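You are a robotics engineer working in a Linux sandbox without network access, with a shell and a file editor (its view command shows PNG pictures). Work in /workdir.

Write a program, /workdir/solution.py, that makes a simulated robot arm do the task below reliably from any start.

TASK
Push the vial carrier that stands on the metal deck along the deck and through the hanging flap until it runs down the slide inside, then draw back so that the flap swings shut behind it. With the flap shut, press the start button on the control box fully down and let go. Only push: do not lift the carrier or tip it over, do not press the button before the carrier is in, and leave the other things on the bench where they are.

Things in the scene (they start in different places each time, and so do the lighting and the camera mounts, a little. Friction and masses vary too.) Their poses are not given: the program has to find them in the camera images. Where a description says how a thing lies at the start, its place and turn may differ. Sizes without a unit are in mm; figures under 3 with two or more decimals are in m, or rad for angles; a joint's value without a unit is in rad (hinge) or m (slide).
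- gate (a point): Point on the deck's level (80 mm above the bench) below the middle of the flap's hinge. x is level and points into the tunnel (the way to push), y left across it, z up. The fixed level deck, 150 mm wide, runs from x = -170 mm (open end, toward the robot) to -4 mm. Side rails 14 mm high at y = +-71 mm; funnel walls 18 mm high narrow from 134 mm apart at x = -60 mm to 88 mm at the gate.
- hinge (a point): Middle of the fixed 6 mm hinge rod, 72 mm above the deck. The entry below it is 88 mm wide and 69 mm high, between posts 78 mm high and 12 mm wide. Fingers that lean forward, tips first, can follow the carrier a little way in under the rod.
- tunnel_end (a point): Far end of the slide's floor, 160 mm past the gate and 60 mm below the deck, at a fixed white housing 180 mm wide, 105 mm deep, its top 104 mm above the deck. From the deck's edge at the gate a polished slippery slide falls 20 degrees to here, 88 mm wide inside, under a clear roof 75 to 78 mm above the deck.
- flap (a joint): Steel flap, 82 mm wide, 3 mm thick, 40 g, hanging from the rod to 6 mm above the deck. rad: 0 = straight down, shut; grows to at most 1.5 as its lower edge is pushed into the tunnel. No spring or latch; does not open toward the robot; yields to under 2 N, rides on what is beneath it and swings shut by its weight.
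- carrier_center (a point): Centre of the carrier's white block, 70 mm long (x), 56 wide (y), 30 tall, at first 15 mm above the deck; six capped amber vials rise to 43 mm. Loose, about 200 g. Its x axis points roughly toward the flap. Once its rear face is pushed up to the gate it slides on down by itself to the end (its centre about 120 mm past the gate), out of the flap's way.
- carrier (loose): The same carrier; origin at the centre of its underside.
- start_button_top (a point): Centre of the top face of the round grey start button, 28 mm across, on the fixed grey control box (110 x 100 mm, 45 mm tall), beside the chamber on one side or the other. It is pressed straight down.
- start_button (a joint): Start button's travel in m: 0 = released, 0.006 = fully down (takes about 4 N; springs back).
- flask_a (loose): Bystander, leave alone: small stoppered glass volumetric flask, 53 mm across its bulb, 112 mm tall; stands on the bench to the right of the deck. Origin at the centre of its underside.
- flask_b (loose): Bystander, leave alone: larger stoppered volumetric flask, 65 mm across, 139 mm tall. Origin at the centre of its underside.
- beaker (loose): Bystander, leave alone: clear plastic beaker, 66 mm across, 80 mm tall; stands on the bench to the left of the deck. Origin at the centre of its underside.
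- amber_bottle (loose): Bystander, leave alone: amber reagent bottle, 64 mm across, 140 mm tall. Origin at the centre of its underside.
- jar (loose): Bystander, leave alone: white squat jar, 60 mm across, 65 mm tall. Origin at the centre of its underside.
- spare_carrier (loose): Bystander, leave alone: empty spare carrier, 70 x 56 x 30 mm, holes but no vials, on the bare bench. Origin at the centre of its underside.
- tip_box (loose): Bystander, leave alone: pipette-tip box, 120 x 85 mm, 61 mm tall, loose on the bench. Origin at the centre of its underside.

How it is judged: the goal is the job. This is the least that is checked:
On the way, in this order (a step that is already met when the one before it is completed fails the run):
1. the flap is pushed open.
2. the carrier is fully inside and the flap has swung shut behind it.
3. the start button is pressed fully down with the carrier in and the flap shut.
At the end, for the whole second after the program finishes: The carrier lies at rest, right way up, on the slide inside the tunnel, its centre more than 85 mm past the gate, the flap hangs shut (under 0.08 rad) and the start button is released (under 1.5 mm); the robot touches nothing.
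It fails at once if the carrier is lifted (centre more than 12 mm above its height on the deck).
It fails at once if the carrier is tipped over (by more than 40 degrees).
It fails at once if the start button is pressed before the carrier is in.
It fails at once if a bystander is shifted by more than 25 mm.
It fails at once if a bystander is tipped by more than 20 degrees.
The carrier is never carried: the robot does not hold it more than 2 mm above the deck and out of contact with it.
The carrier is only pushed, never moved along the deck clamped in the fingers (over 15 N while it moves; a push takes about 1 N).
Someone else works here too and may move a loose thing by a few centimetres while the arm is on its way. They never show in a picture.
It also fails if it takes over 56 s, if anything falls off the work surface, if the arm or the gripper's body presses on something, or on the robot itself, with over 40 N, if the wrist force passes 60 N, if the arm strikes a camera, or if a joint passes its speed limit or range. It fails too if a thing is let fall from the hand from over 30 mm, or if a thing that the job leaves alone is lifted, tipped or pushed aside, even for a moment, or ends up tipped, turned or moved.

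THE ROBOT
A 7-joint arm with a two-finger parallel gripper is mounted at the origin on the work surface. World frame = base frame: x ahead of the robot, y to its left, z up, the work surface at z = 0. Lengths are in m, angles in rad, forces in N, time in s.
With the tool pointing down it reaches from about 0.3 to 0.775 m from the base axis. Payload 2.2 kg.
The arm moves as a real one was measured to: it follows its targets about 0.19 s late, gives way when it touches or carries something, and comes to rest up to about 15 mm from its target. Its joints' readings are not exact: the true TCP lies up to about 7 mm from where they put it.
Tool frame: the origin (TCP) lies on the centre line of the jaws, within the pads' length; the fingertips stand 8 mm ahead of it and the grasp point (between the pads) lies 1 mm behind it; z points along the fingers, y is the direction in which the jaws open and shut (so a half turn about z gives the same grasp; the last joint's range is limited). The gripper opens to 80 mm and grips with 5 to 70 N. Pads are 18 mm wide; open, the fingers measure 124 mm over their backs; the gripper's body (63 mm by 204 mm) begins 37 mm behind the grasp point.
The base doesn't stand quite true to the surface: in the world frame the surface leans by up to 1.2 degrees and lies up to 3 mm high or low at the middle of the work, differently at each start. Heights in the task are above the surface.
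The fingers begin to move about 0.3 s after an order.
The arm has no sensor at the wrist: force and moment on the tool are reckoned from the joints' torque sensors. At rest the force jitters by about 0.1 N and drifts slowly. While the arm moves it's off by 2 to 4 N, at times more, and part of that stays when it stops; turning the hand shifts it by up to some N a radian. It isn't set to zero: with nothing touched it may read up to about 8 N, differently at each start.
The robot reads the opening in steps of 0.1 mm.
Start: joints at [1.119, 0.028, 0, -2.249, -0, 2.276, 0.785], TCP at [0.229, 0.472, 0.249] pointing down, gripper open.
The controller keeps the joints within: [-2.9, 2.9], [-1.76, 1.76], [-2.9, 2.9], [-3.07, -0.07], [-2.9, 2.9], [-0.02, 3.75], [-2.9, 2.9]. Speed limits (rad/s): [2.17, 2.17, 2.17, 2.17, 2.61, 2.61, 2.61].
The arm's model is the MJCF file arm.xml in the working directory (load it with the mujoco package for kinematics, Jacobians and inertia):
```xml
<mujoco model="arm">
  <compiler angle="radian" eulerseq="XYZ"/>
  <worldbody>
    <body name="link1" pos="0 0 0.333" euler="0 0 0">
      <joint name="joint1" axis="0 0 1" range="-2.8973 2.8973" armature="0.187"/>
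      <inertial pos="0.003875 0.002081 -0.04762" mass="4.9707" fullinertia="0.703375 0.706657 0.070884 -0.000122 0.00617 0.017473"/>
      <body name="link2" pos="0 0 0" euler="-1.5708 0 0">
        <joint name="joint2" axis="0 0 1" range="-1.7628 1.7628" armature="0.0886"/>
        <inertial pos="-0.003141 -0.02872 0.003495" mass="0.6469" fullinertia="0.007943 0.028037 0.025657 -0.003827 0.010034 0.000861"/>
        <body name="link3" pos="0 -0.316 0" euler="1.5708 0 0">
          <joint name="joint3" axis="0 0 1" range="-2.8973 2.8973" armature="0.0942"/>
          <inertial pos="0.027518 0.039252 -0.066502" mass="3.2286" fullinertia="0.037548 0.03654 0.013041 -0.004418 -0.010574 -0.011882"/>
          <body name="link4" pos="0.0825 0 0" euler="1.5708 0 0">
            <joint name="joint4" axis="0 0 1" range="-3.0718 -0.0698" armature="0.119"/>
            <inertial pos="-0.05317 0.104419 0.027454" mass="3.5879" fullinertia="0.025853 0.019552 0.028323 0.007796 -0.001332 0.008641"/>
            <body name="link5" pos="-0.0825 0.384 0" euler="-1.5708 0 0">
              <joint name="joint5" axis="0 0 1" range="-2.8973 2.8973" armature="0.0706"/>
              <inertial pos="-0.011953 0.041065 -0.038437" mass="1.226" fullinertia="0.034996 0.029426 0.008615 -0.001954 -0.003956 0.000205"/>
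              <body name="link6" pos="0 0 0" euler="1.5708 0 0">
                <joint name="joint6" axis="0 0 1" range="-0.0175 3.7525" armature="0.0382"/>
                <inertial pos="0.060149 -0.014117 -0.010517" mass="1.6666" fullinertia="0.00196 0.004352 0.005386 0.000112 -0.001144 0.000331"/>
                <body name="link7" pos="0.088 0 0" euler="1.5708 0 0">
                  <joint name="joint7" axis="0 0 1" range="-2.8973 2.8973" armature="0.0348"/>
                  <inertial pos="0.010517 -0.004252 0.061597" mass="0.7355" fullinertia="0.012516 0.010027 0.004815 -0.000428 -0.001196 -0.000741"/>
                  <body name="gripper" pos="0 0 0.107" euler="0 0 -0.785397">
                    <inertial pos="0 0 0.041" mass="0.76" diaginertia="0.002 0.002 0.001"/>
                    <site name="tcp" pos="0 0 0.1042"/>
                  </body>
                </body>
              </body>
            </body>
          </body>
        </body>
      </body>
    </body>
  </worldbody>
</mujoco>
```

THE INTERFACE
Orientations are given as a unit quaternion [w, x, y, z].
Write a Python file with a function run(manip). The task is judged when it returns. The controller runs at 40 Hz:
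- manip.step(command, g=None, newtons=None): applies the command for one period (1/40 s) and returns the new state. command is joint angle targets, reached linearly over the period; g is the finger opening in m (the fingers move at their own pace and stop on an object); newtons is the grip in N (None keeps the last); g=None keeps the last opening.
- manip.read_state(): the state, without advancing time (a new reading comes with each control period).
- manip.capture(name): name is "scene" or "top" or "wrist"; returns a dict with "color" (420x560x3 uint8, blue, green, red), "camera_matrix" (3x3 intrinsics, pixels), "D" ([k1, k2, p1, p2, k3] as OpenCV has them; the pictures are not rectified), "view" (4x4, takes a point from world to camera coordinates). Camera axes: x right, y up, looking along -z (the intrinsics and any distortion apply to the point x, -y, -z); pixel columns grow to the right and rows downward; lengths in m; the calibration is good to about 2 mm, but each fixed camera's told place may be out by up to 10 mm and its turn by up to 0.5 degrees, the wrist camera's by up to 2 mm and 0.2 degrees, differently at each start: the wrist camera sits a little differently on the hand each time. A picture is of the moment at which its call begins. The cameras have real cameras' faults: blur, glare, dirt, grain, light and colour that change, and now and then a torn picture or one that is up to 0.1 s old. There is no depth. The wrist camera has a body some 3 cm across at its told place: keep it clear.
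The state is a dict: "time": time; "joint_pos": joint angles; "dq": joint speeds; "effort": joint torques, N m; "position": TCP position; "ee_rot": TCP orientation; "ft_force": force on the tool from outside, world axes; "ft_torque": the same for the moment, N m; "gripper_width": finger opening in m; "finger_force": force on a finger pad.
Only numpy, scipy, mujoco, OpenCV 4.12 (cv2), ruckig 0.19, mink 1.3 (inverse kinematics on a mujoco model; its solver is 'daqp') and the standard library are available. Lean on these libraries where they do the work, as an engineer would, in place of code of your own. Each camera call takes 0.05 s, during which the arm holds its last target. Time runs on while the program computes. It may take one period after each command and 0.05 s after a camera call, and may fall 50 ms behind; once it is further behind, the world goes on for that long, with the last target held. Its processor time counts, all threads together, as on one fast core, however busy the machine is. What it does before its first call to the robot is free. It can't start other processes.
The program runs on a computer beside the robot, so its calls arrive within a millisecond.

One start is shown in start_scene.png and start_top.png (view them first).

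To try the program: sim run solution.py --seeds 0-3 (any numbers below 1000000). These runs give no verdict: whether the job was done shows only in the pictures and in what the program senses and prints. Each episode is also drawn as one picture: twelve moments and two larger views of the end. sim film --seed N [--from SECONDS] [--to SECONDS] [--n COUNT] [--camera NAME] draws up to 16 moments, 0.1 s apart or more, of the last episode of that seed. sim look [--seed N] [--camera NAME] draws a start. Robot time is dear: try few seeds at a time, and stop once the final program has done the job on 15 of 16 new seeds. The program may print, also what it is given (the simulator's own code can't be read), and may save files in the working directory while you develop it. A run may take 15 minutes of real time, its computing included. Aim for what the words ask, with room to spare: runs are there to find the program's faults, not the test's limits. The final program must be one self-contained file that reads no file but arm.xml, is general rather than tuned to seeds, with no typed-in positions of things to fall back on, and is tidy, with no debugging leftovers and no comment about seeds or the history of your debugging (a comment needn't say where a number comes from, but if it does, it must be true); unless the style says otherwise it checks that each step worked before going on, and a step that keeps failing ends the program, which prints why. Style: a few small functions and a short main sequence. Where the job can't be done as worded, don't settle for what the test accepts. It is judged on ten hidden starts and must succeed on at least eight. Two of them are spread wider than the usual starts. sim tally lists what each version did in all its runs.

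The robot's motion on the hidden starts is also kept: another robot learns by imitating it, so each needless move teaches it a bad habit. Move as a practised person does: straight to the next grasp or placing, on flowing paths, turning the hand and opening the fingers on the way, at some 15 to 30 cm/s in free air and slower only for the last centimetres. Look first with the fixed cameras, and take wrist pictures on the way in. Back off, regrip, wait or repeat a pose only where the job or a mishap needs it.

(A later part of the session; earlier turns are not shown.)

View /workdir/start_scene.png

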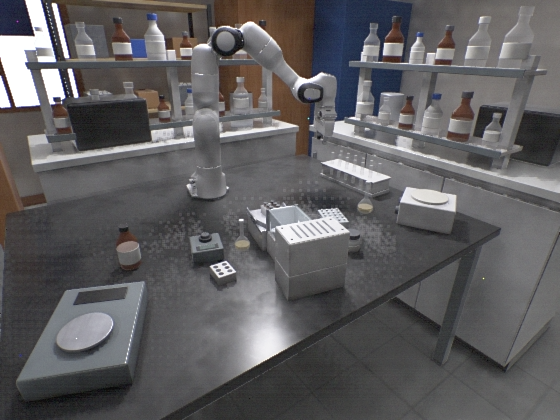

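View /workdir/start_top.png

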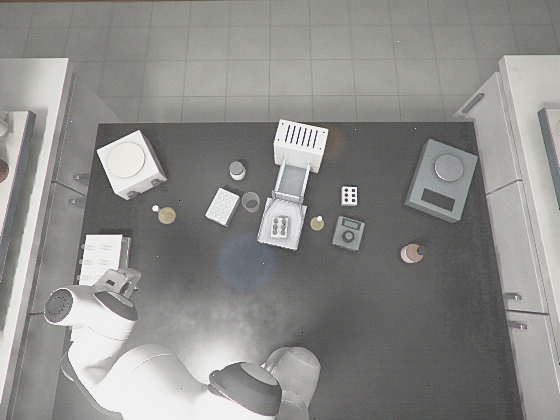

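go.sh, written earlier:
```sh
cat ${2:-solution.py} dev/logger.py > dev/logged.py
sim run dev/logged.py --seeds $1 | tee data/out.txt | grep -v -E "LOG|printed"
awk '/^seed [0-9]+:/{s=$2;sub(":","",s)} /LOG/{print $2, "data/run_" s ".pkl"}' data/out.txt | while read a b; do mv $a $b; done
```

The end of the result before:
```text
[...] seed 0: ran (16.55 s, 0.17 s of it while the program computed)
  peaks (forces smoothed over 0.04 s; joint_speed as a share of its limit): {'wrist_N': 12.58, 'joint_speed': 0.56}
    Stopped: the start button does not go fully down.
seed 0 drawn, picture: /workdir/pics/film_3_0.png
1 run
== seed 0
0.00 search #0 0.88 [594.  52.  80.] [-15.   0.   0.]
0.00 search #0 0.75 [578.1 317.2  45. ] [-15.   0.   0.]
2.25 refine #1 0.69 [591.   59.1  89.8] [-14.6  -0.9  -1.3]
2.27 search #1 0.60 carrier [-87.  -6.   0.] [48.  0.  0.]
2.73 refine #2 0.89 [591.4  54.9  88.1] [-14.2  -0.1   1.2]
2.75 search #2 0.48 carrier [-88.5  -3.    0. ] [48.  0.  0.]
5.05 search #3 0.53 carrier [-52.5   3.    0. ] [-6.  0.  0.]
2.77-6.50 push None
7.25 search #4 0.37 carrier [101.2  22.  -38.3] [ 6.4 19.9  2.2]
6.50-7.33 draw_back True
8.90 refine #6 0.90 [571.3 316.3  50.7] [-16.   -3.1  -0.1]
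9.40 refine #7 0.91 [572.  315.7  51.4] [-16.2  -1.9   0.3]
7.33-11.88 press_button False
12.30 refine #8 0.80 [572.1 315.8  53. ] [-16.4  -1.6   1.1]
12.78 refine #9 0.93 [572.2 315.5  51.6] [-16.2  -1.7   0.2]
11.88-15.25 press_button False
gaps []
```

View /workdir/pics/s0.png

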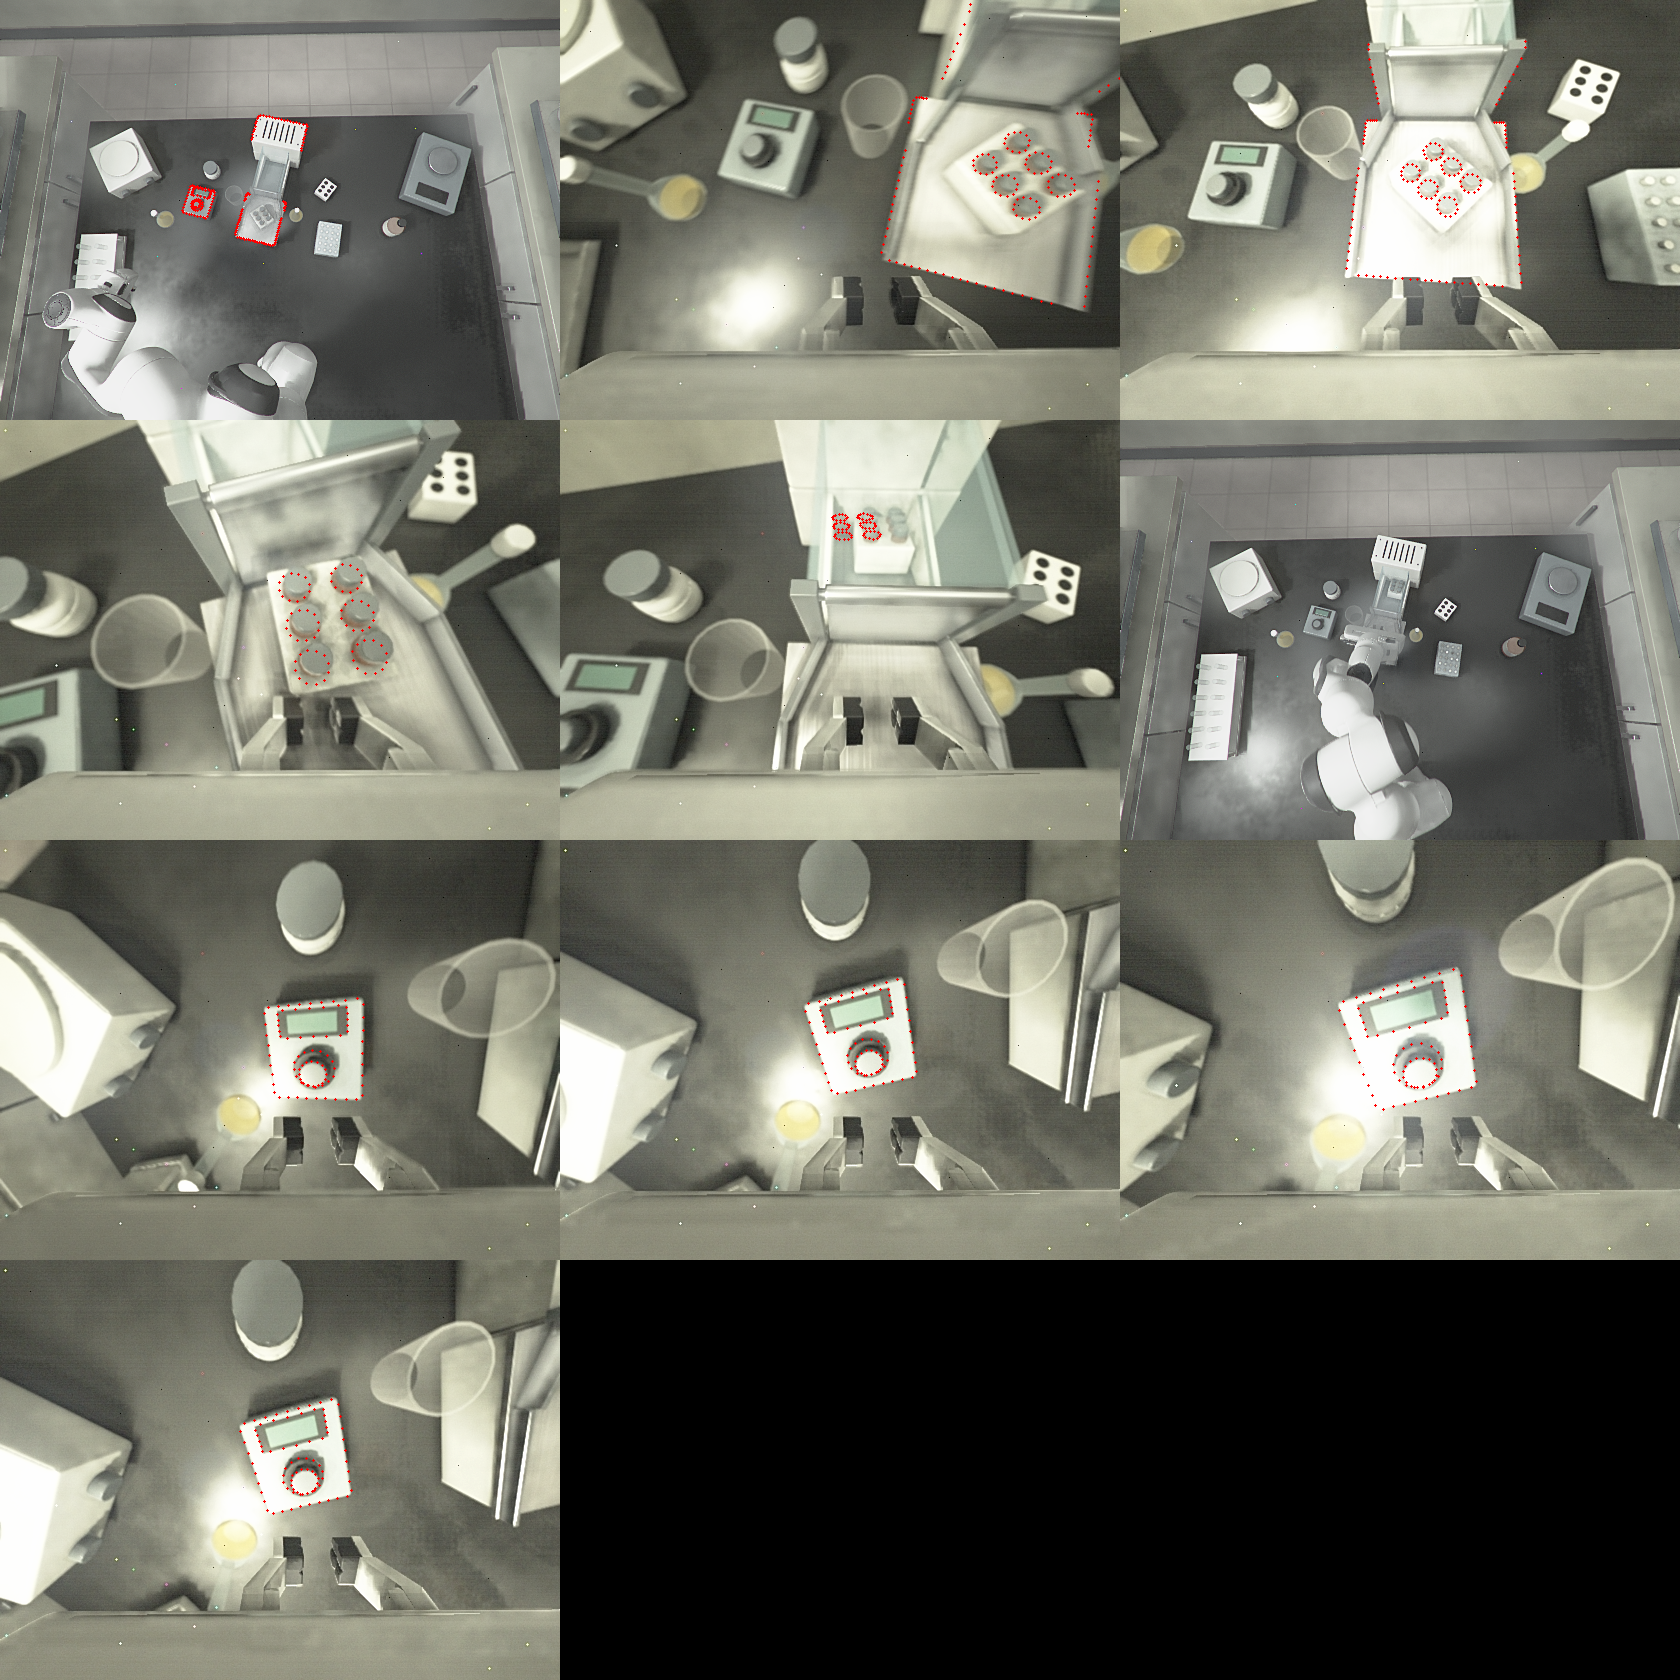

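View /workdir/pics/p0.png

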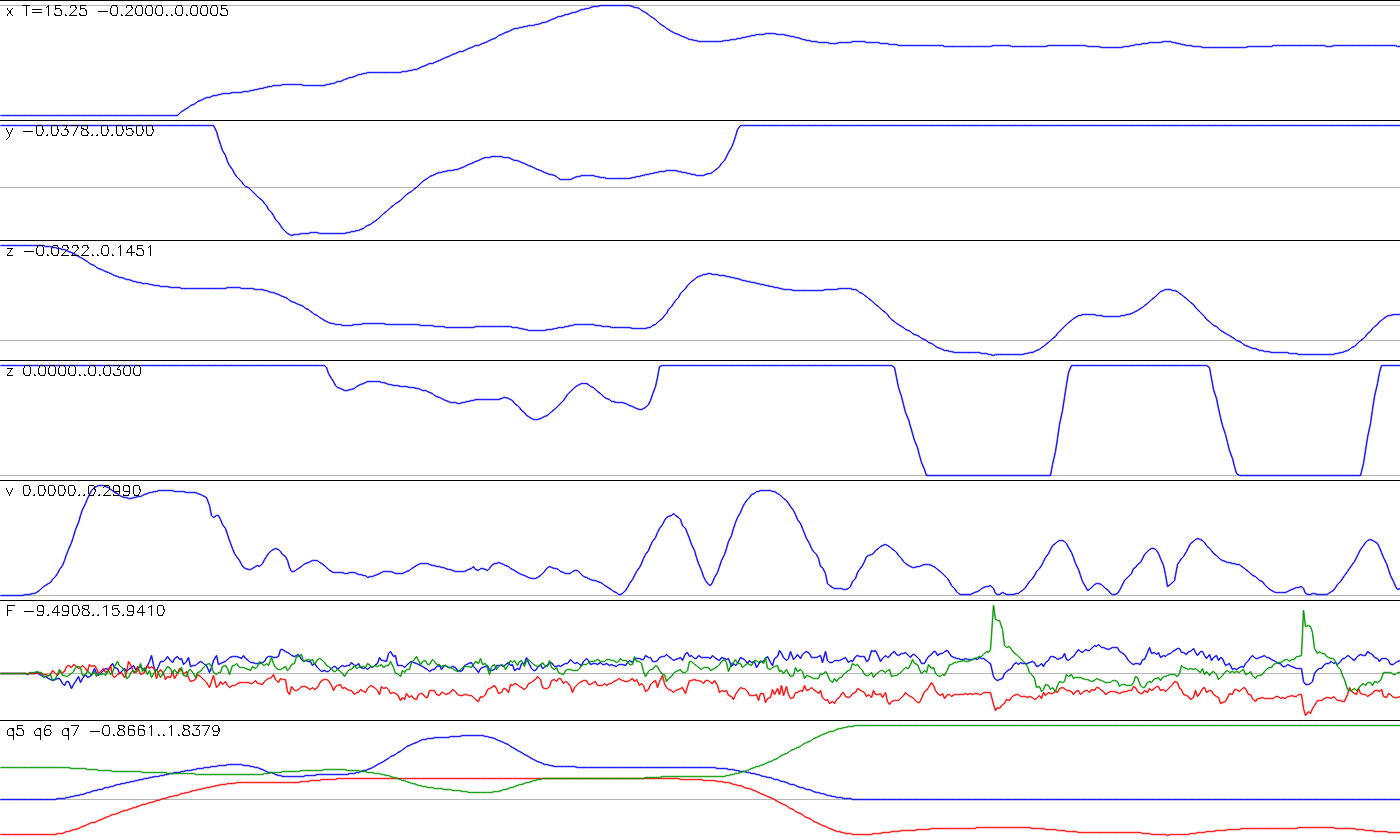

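```bash
cd /workdir; cat > dev/btn.py <<'E'
import sys,pickle;sys.path[:0]=['.','dev']
from solution import *
for seed in sys.argv[1:]:
    L=pickle.load(open(f'data/run_{seed}.pkl','rb'));S=[s for c,s in L['steps']];t=np.array([s['time'] for s in S])
    R=Rotation.from_quat([np.roll(s['ee_rot'],-1) for s in S]);N=np.array([s['position'] for s in S])+R.apply([0,0,.008]);F=np.array([s['ft_force'] for s in S])
    for n,t0,t1,a,r in L['ev']:
        if n=='refine': B=r[1]
        if n=='press_button':
            P=(apply(np.linalg.inv(B),N)-[0,0,BUTTON_RISE])*1e3;k=np.argmax(F[:,2]*((t>t0)&(t<t1))-99*((t<t0)|(t>t1)))
            print(seed,r,P[k].round(1),'w',round(S[k]['gripper_width'],4),round(S[k]['finger_force'],1),' '.join(f'{P[i,2]:.1f}:{F[i,2]-F[k-45:k-35,2].mean():.0f}' for i in [*range(k-36,k-3,4),*range(k-3,k+3),k+4,k+6,k+9,k+12]))
E
python dev/btn.py 0
python - <<'E'
from dev.ed import Ed
e=Ed('solution.py')
e.rep("g=FINGER_GAP, newtons=20","g=self.opening, newtons=20");e.rep("        self.clock = 0.0\n","        self.clock = 0.0\n        self.opening = FINGER_GAP\n")
e.rep("    move_over_button(0.11, FREE_SPEED)","    arm.opening = 0.002\n    move_over_button(0.11, FREE_SPEED)")
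e.rep("< 0.005\n","< 0.008\n")
s=e.t
s=s.replace("    def jammed():\n","    cnt=[0]\n    def jammed():\n        cnt[0]+=1\n        if cnt[0]%10==0: carrier_on_deck(arm.capture('wrist'),gate)\n").replace("(0.07, 0.045)","(0.08, 0.045)").replace("TRIES):\n        gate, carrier = get_b","1):\n        gate, carrier = get_b")
open('dev/v_track.py','w').write(s)
s=s.replace("return np.c_[x.clip(max=PUSH_END), y.clip(-room, room), yaw]","return np.c_[x.clip(max=PUSH_END), np.interp(x,(x[0]+.02,-.085,-.055,-.02),(y[0],.017,.015,0)), 0*yaw]").replace("0.15, 0.07, 0.025","0.15, 0.05, 0.025")
open('dev/v_ledge.py','w').write(s)
E
bash dev/go.sh 21 dev/v_track.py; bash dev/go.sh 11 dev/v_track.py;bash dev/go.sh 20 dev/v_ledge.py; python dev/ana.py 21 11 20; python dev/btn.py 21 11 20
```

View /workdir/pics/s20.png

```text
0 False [0.5 1.2 0.3] w 0.018 7.8 35.6:2 27.9:0 19.7:2 12.2:-1 6.8:0 4.5:2 4.4:2 4.0:3 2.5:4 2.0:5 1.4:4 0.7:5 0.3:15 0.4:12 0.5:12 0.6:10 0.7:5 0.8:4 1.2:3
0 False [0.3 0.3 0.2] w 0.018 7.6 38.1:-1 29.1:0 20.6:0 13.4:0 8.3:-0 5.3:1 4.1:2 3.5:3 2.2:3 1.7:4 1.2:4 0.6:4 0.2:15 0.3:11 0.3:11 0.4:9 0.6:5 0.6:5 1.0:3
seed 21: ran (9.59 s, 0.19 s of it while the program computed)
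  peaks (forces smoothed over 0.04 s; joint_speed as a share of its limit): {'wrist_N': 1.22, 'joint_speed': 0.52}
    Stopped: the carrier does not run down the slide.
seed 21 drawn, picture: /workdir/pics/film_4_21.png
1 run
seed 11: ran (13.92 s, 0.22 s of it while the program computed)
  peaks (forces smoothed over 0.04 s; joint_speed as a share of its limit): {'wrist_N': 12.38, 'joint_speed': 0.56}
seed 11 drawn, picture: /workdir/pics/film_5_11.png
1 run
seed 20: ran (13.38 s, 0.18 s of it while the program computed)
  peaks (forces smoothed over 0.04 s; joint_speed as a share of its limit): {'wrist_N': 12.9, 'joint_speed': 0.44}
seed 20 drawn, picture: /workdir/pics/film_6_20.png
1 run
== seed 21
0.00 search #0 0.89 [574.  60.  80.] [-11.   0.   0.]
0.00 search #0 0.84 [ 427.5 -159.1   45. ] [-16.   0.   0.]
2.22 refine #1 0.56 [566.7  49.6  84.9] [-11.9  -0.5   2.4]
2.32 refine #2 0.62 [568.1  55.   87.4] [-11.6  -0.6   0.3]
2.34 search #2 0.50 carrier [-118.5    9.     0. ] [-60.   0.   0.]
2.77 refine #3 0.87 [569.6  55.5  87.2] [-11.9   0.1  -0. ]
2.79 search #3 0.62 carrier [-120.     4.5   -0. ] [-57.   0.   0.]
3.07 search #4 0.58 carrier [-121.5    3.    -0. ] [-57.   0.   0.]
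3.37 search #5 0.56 carrier [-121.5    4.5   -0. ] [-57.   0.   0.]
3.67 search #6 0.54 carrier [-121.5    4.5   -0. ] [-57.   0.   0.]
3.97 search #7 0.54 carrier [-120.     4.5   -0. ] [-57.   0.   0.]
4.27 search #8 0.46 carrier [-114.    9.   -0.] [-72.   0.   0.]
4.57 search #9 0.42 carrier [-99.  12.   0.] [78.  0.  0.]
4.87 search #10 0.38 carrier [-76.5  10.5  -0. ] [69.  0.  0.]
5.09 search #11 0.42 carrier [-48.  36.  -0.] [-9.  0.  0.]
5.19 search #12 0.40 carrier [-60.   37.5   0. ] [-12.   0.   0.]
5.49 search #13 0.35 carrier [-55.5  24.   -0. ] [33.  0.  0.]
5.79 search #14 0.37 carrier [-37.5  30.   -0. ] [-6.  0.  0.]
6.09 search #15 0.42 carrier [-24.   31.5  -0. ] [6. 0. 0.]
6.39 search #16 0.33 carrier [-25.5   6.   -0. ] [3. 0. 0.]
2.82-6.39 push None
7.19 search #17 0.32 carrier [ 74.9 -12.  -28.7] [78.7  4.1 19.6]
7.34 search #18 0.31 carrier [ 73.1 -12.  -28. ] [73.   6.1 19.1]
7.49 search #19 0.33 carrier [ 78.7  18.  -30.1] [-84.4   2.  -19.9]
7.64 search #20 0.33 carrier [ 76.8 -14.  -29.4] [78.7  4.1 19.6]
7.79 search #21 0.32 carrier [ 78.7  18.  -30.1] [-84.4   2.  -19.9]
7.94 search #22 0.33 carrier [ 78.7  18.  -30.1] [-84.4   2.  -19.9]
8.09 search #23 0.32 carrier [ 78.7  18.  -30.1] [-84.4   2.  -19.9]
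8.24 search #24 0.32 carrier [ 78.7  18.  -30.1] [-84.4   2.  -19.9]
6.39-8.24 draw_back False
gaps []
== seed 11
0.00 search #0 0.85 [566.  44.  80.] [-13.   0.   0.]
0.00 search #0 0.77 [537.2 306.2  45. ] [-13.   0.   0.]
2.27 refine #1 0.77 [581.2  48.6  83.3] [-14.6  -1.1  -0.2]
2.29 search #1 0.55 carrier [-96.  15.   0.] [36.  0.  0.]
3.09 refine #2 0.92 [584.3  49.1  81. ] [-13.8  -0.6   0.2]
3.12 search #2 0.54 carrier [-103.5    4.5    0. ] [33.  0.  0.]
3.39 search #3 0.46 carrier [-96.  12.   0.] [36.  0.  0.]
3.69 search #4 0.44 carrier [-91.5  15.    0. ] [33.  0.  0.]
3.99 search #5 0.49 carrier [-90.  15.   0.] [45.  0.  0.]
4.29 search #6 0.45 carrier [-105.     1.5    0. ] [42.  0.  0.]
4.59 search #7 0.46 carrier [-96.   9.   0.] [39.  0.  0.]
4.89 search #8 0.44 carrier [-94.5   9.    0. ] [39.  0.  0.]
5.19 search #9 0.42 carrier [-85.5  12.    0. ] [15.  0.  0.]
5.49 search #10 0.47 carrier [-67.5   7.5   0. ] [-0.  0. -0.]
5.74 search #11 0.49 carrier [-58.5   6.    0. ] [-15.   0.   0.]
5.82 search #12 0.49 carrier [-52.5   4.5   0. ] [-18.   0.   0.]
6.12 search #13 0.44 carrier [-30.   -4.5   0. ] [-12.   0.   0.]
6.42 search #14 0.42 carrier [-10.5 -13.5   0. ] [81.  0.  0.]
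6.72 search #15 0.44 carrier [-16.5   1.5   0. ] [-81.   0.   0.]
7.02 search #16 0.31 carrier [-27. -24.   0.] [-69.   0.   0.]
3.14-7.09 push None
7.84 search #17 0.43 carrier [ 93.7  -4.  -35.6] [-0. 20. -0.]
7.09-7.92 draw_back True
9.59 refine #19 0.93 [555.9 311.   42.5] [-12.9  -3.2  -1.2]
10.14 refine #20 0.93 [556.7 311.   41.5] [-12.9  -3.4  -1.2]
7.92-12.62 press_button True
gaps []
== seed 20
0.00 search #0 0.93 [578.  20.  80.] [1. 0. 0.]
0.00 search #0 0.80 [ 486.3 -227.6   45. ] [-9.  0.  0.]
2.48 refine #1 0.60 [582.9  26.7  87.5] [ 0.8 -2.5  0.6]
2.58 refine #2 0.97 [583.1  28.3  88.7] [ 0.2 -2.2 -0.5]
2.61 search #2 0.61 carrier [-96.    1.5  -0. ] [84.  0.  0.]
3.03 refine #3 1.00 [584.2  29.3  86.9] [ 0.5 -1.1 -0.2]
3.06 search #3 0.40 carrier [-100.5   -1.5    0. ] [84.  0.  0.]
3.33 search #4 0.45 carrier [-121.5    4.5    0. ] [81.  0.  0.]
3.63 search #5 0.47 carrier [-97.5   1.5   0. ] [81.  0.  0.]
3.93 search #6 0.45 carrier [-100.5  -18.     0. ] [87.  0.  0.]
4.23 search #7 0.43 carrier [-100.5  -18.     0. ] [84.  0.  0.]
4.53 search #8 0.42 carrier [-93.   3.   0.] [81.  0.  0.]
4.83 search #9 0.40 carrier [-79.5   9.    0. ] [81.  0.  0.]
5.13 search #10 0.39 carrier [-64.5  12.    0. ] [81.  0.  0.]
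5.26 search #11 0.37 carrier [-58.5  13.5   0. ] [84.  0.  0.]
5.46 search #12 0.40 carrier [-87. -12.   0.] [54.  0.  0.]
5.76 search #13 0.36 carrier [-33.  -6.   0.] [-87.   0.   0.]
6.06 search #14 0.41 carrier [-21.  -6.   0.] [-90.   0.   0.]
6.36 search #15 0.40 carrier [-25.5  13.5   0. ] [84.  0.  0.]
6.66 search #16 0.33 carrier [-21.   -4.5   0. ] [-81.   0.   0.]
6.96 search #17 0.29 carrier [-10.5  22.5   0. ] [-12.   0.   0.]
3.08-7.06 push None
7.81 search #18 0.40 carrier [106.9  14.  -40.4] [67.3  8.  18.4]
7.06-7.88 draw_back True
9.21 refine #20 0.82 [ 489.7 -221.2   43.8] [-9.  -4.7 -0.9]
9.73 refine #21 0.89 [ 490.2 -220.4   47.1] [-9.9 -4.4  1.2]
7.88-12.08 press_button True
gaps []
11 True [ 2.5 -1.6 -0.5] w 0.002 8.3 34.8:0 26.5:0 18.4:0 11.3:1 6.2:2 3.9:3 3.6:3 3.2:4 1.7:3 1.1:4 0.5:4 -0.1:4 -0.5:15 -0.4:11 -0.4:10 -0.3:9 -0.2:5 -0.2:4 0.2:3
20 True [2.6 2.5 1. ] w 0.002 7.4 38.7:-1 29.6:0 22.1:1 15.5:-0 10.1:-1 6.0:1 4.0:3 3.4:3 2.5:4 2.1:4 1.7:4 1.2:8 1.0:14 1.1:12 1.1:12 1.3:6 1.4:5 1.4:4 2.0:3
```

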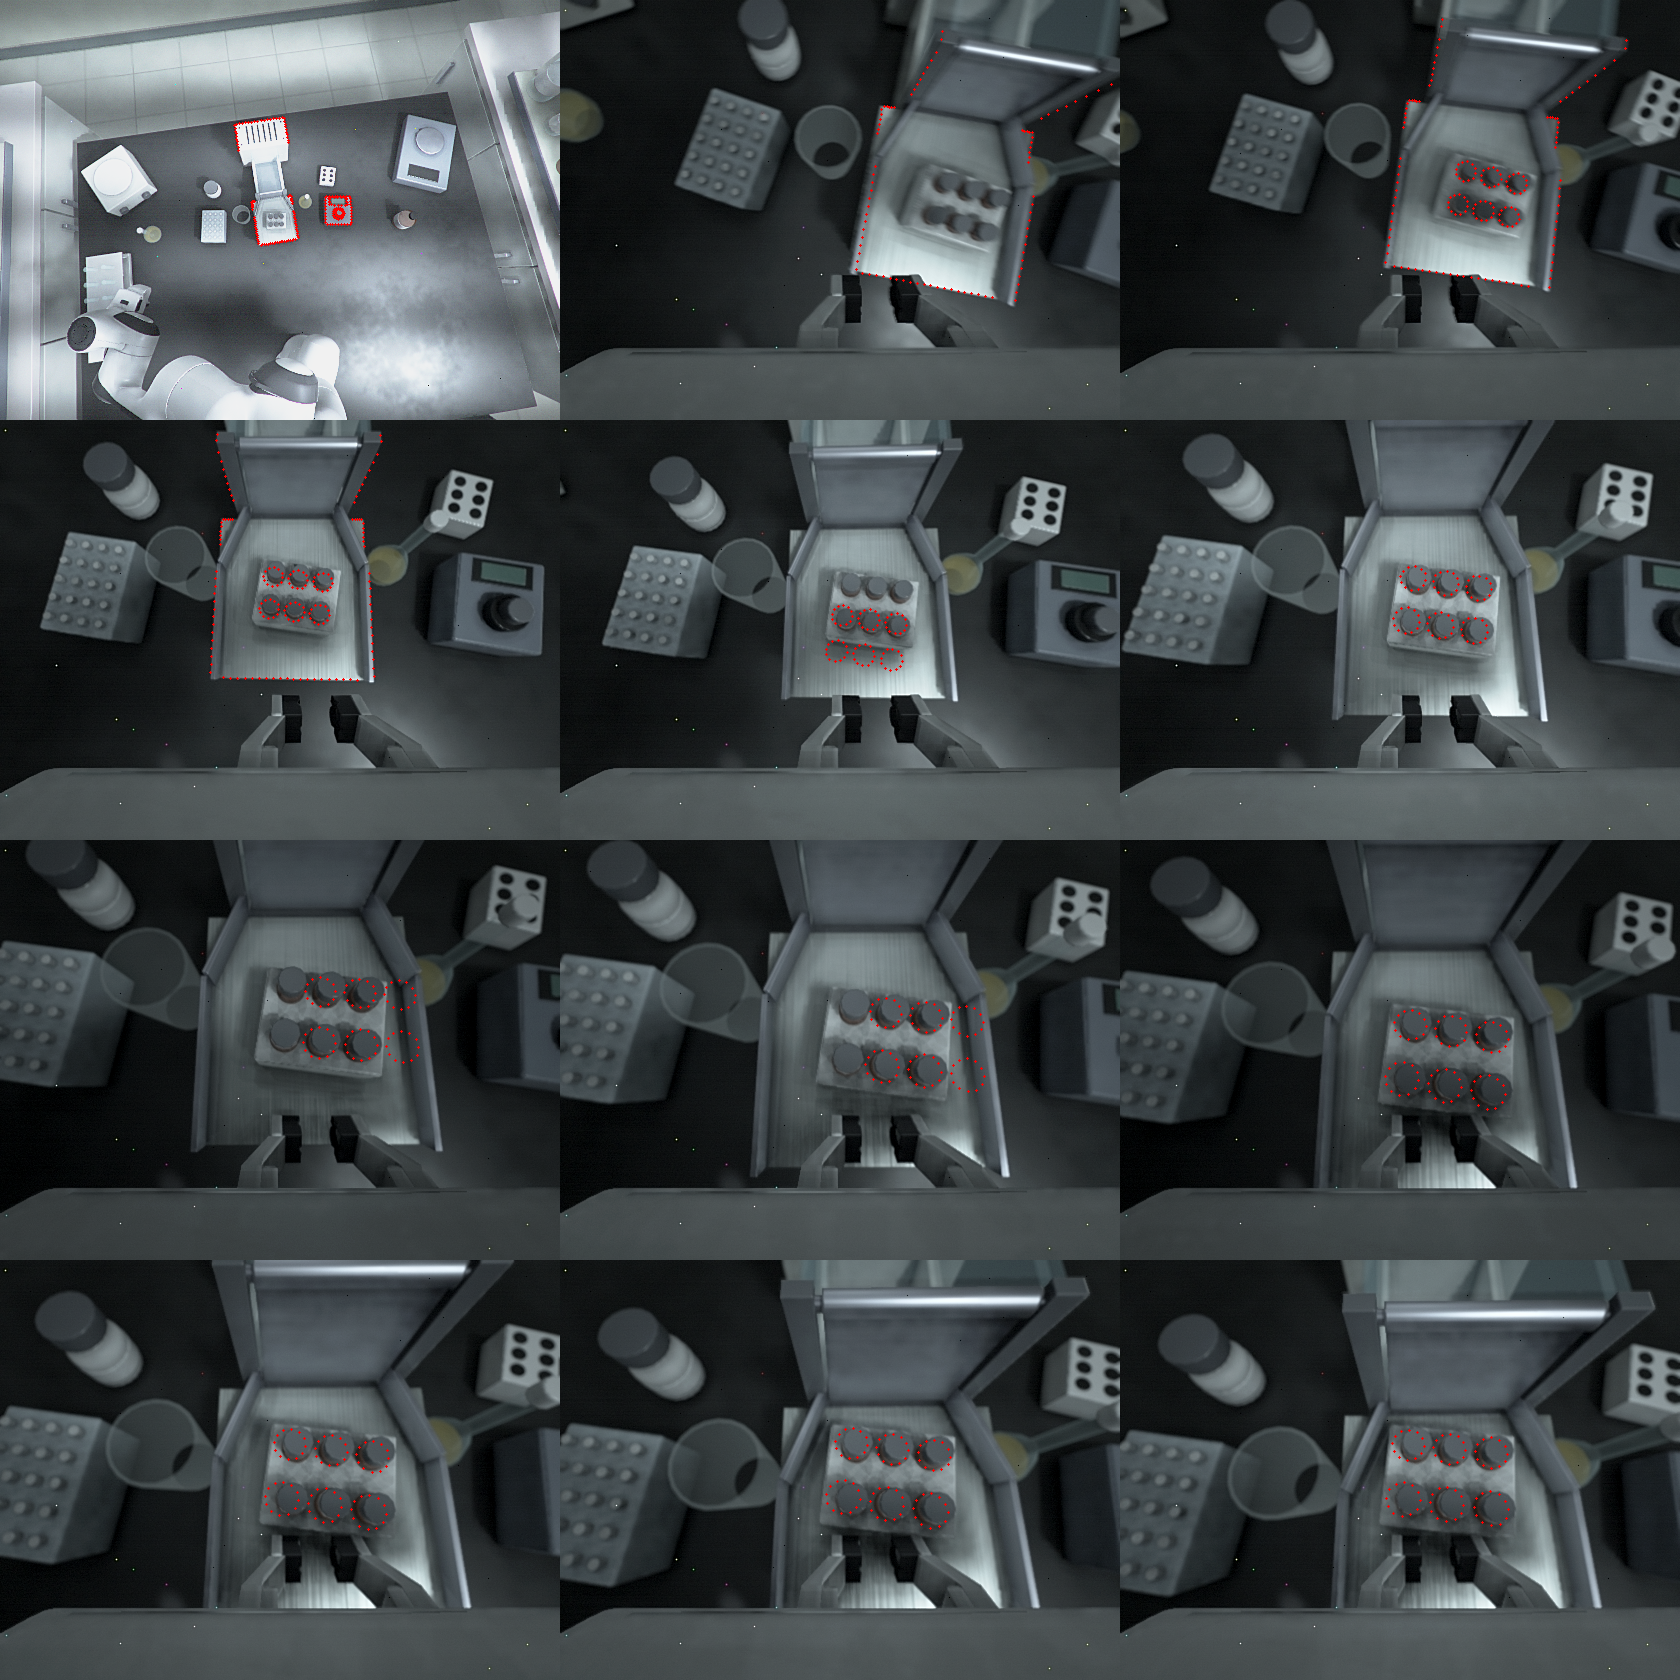

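```bash
cd /workdir; for s in 0 11 20 21; do cp data/run_$s.pkl data/keep_$s.pkl; done; cat > dev/ds.py <<'E'
import sys,pickle,glob;sys.path[:0]=['.','dev']
from solution import *
import util
def load(p):
    L=pickle.load(open(p,'rb'));D=dict(deck=[],inside=[],box=[],top=[s for s in L['shots'] if s['n']=='top'])
    for n,t0,t1,a,r in L['ev']:
        if n=='carrier_on_deck': D['deck'].append((L['shots'][a[0]],a[1],r))
        if n=='carrier_is_inside': D['inside'].append((L['shots'][a[0]],a[1]))
        if n=='refine' and len(a[1])!=len(DECK)+len(POSTS): D['box'].append((L['shots'][a[0]],r[1]))
        if n=='survey': D['gate']=r[0]
    return D
def mont(ims,n,name):
    ims=list(ims)+[ims[0]*0]*(-len(ims)%n);cv2.imwrite(f'pics/{name}.png',np.vstack([np.hstack(ims[i:i+n]) for i in range(0,len(ims),n)]))
def nrm(im): return cv2.normalize(im,None,0,255,cv2.NORM_MINMAX)
E
python - <<'E'
from dev.ds import *
A=[];B=[]
for s in(0,11,20,21):
    D=load(f'data/keep_{s}.pkl')
    for i in (0,1,5,8):
        sh,g,r=D['deck'][min(i,len(D['deck'])-1)];A.append(nrm(util.rect(sh,g,.043,(-.165,-.025),(-.07,.07),.00035,.02))[:400,:400])
    sh,g=D['inside'][-1];B.append(cv2.resize(sh['color'][:300,150:450],(400,400)));B.append(nrm(util.rect(D['top'][-1],D['gate'],0,(-.03,.19),(-.11,.11),.00055,0))[:400,:400])
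mont(A,4,'m0');mont(B,4,'m1')
E
```

View /workdir/pics/m0.png

View /workdir/pics/m1.png

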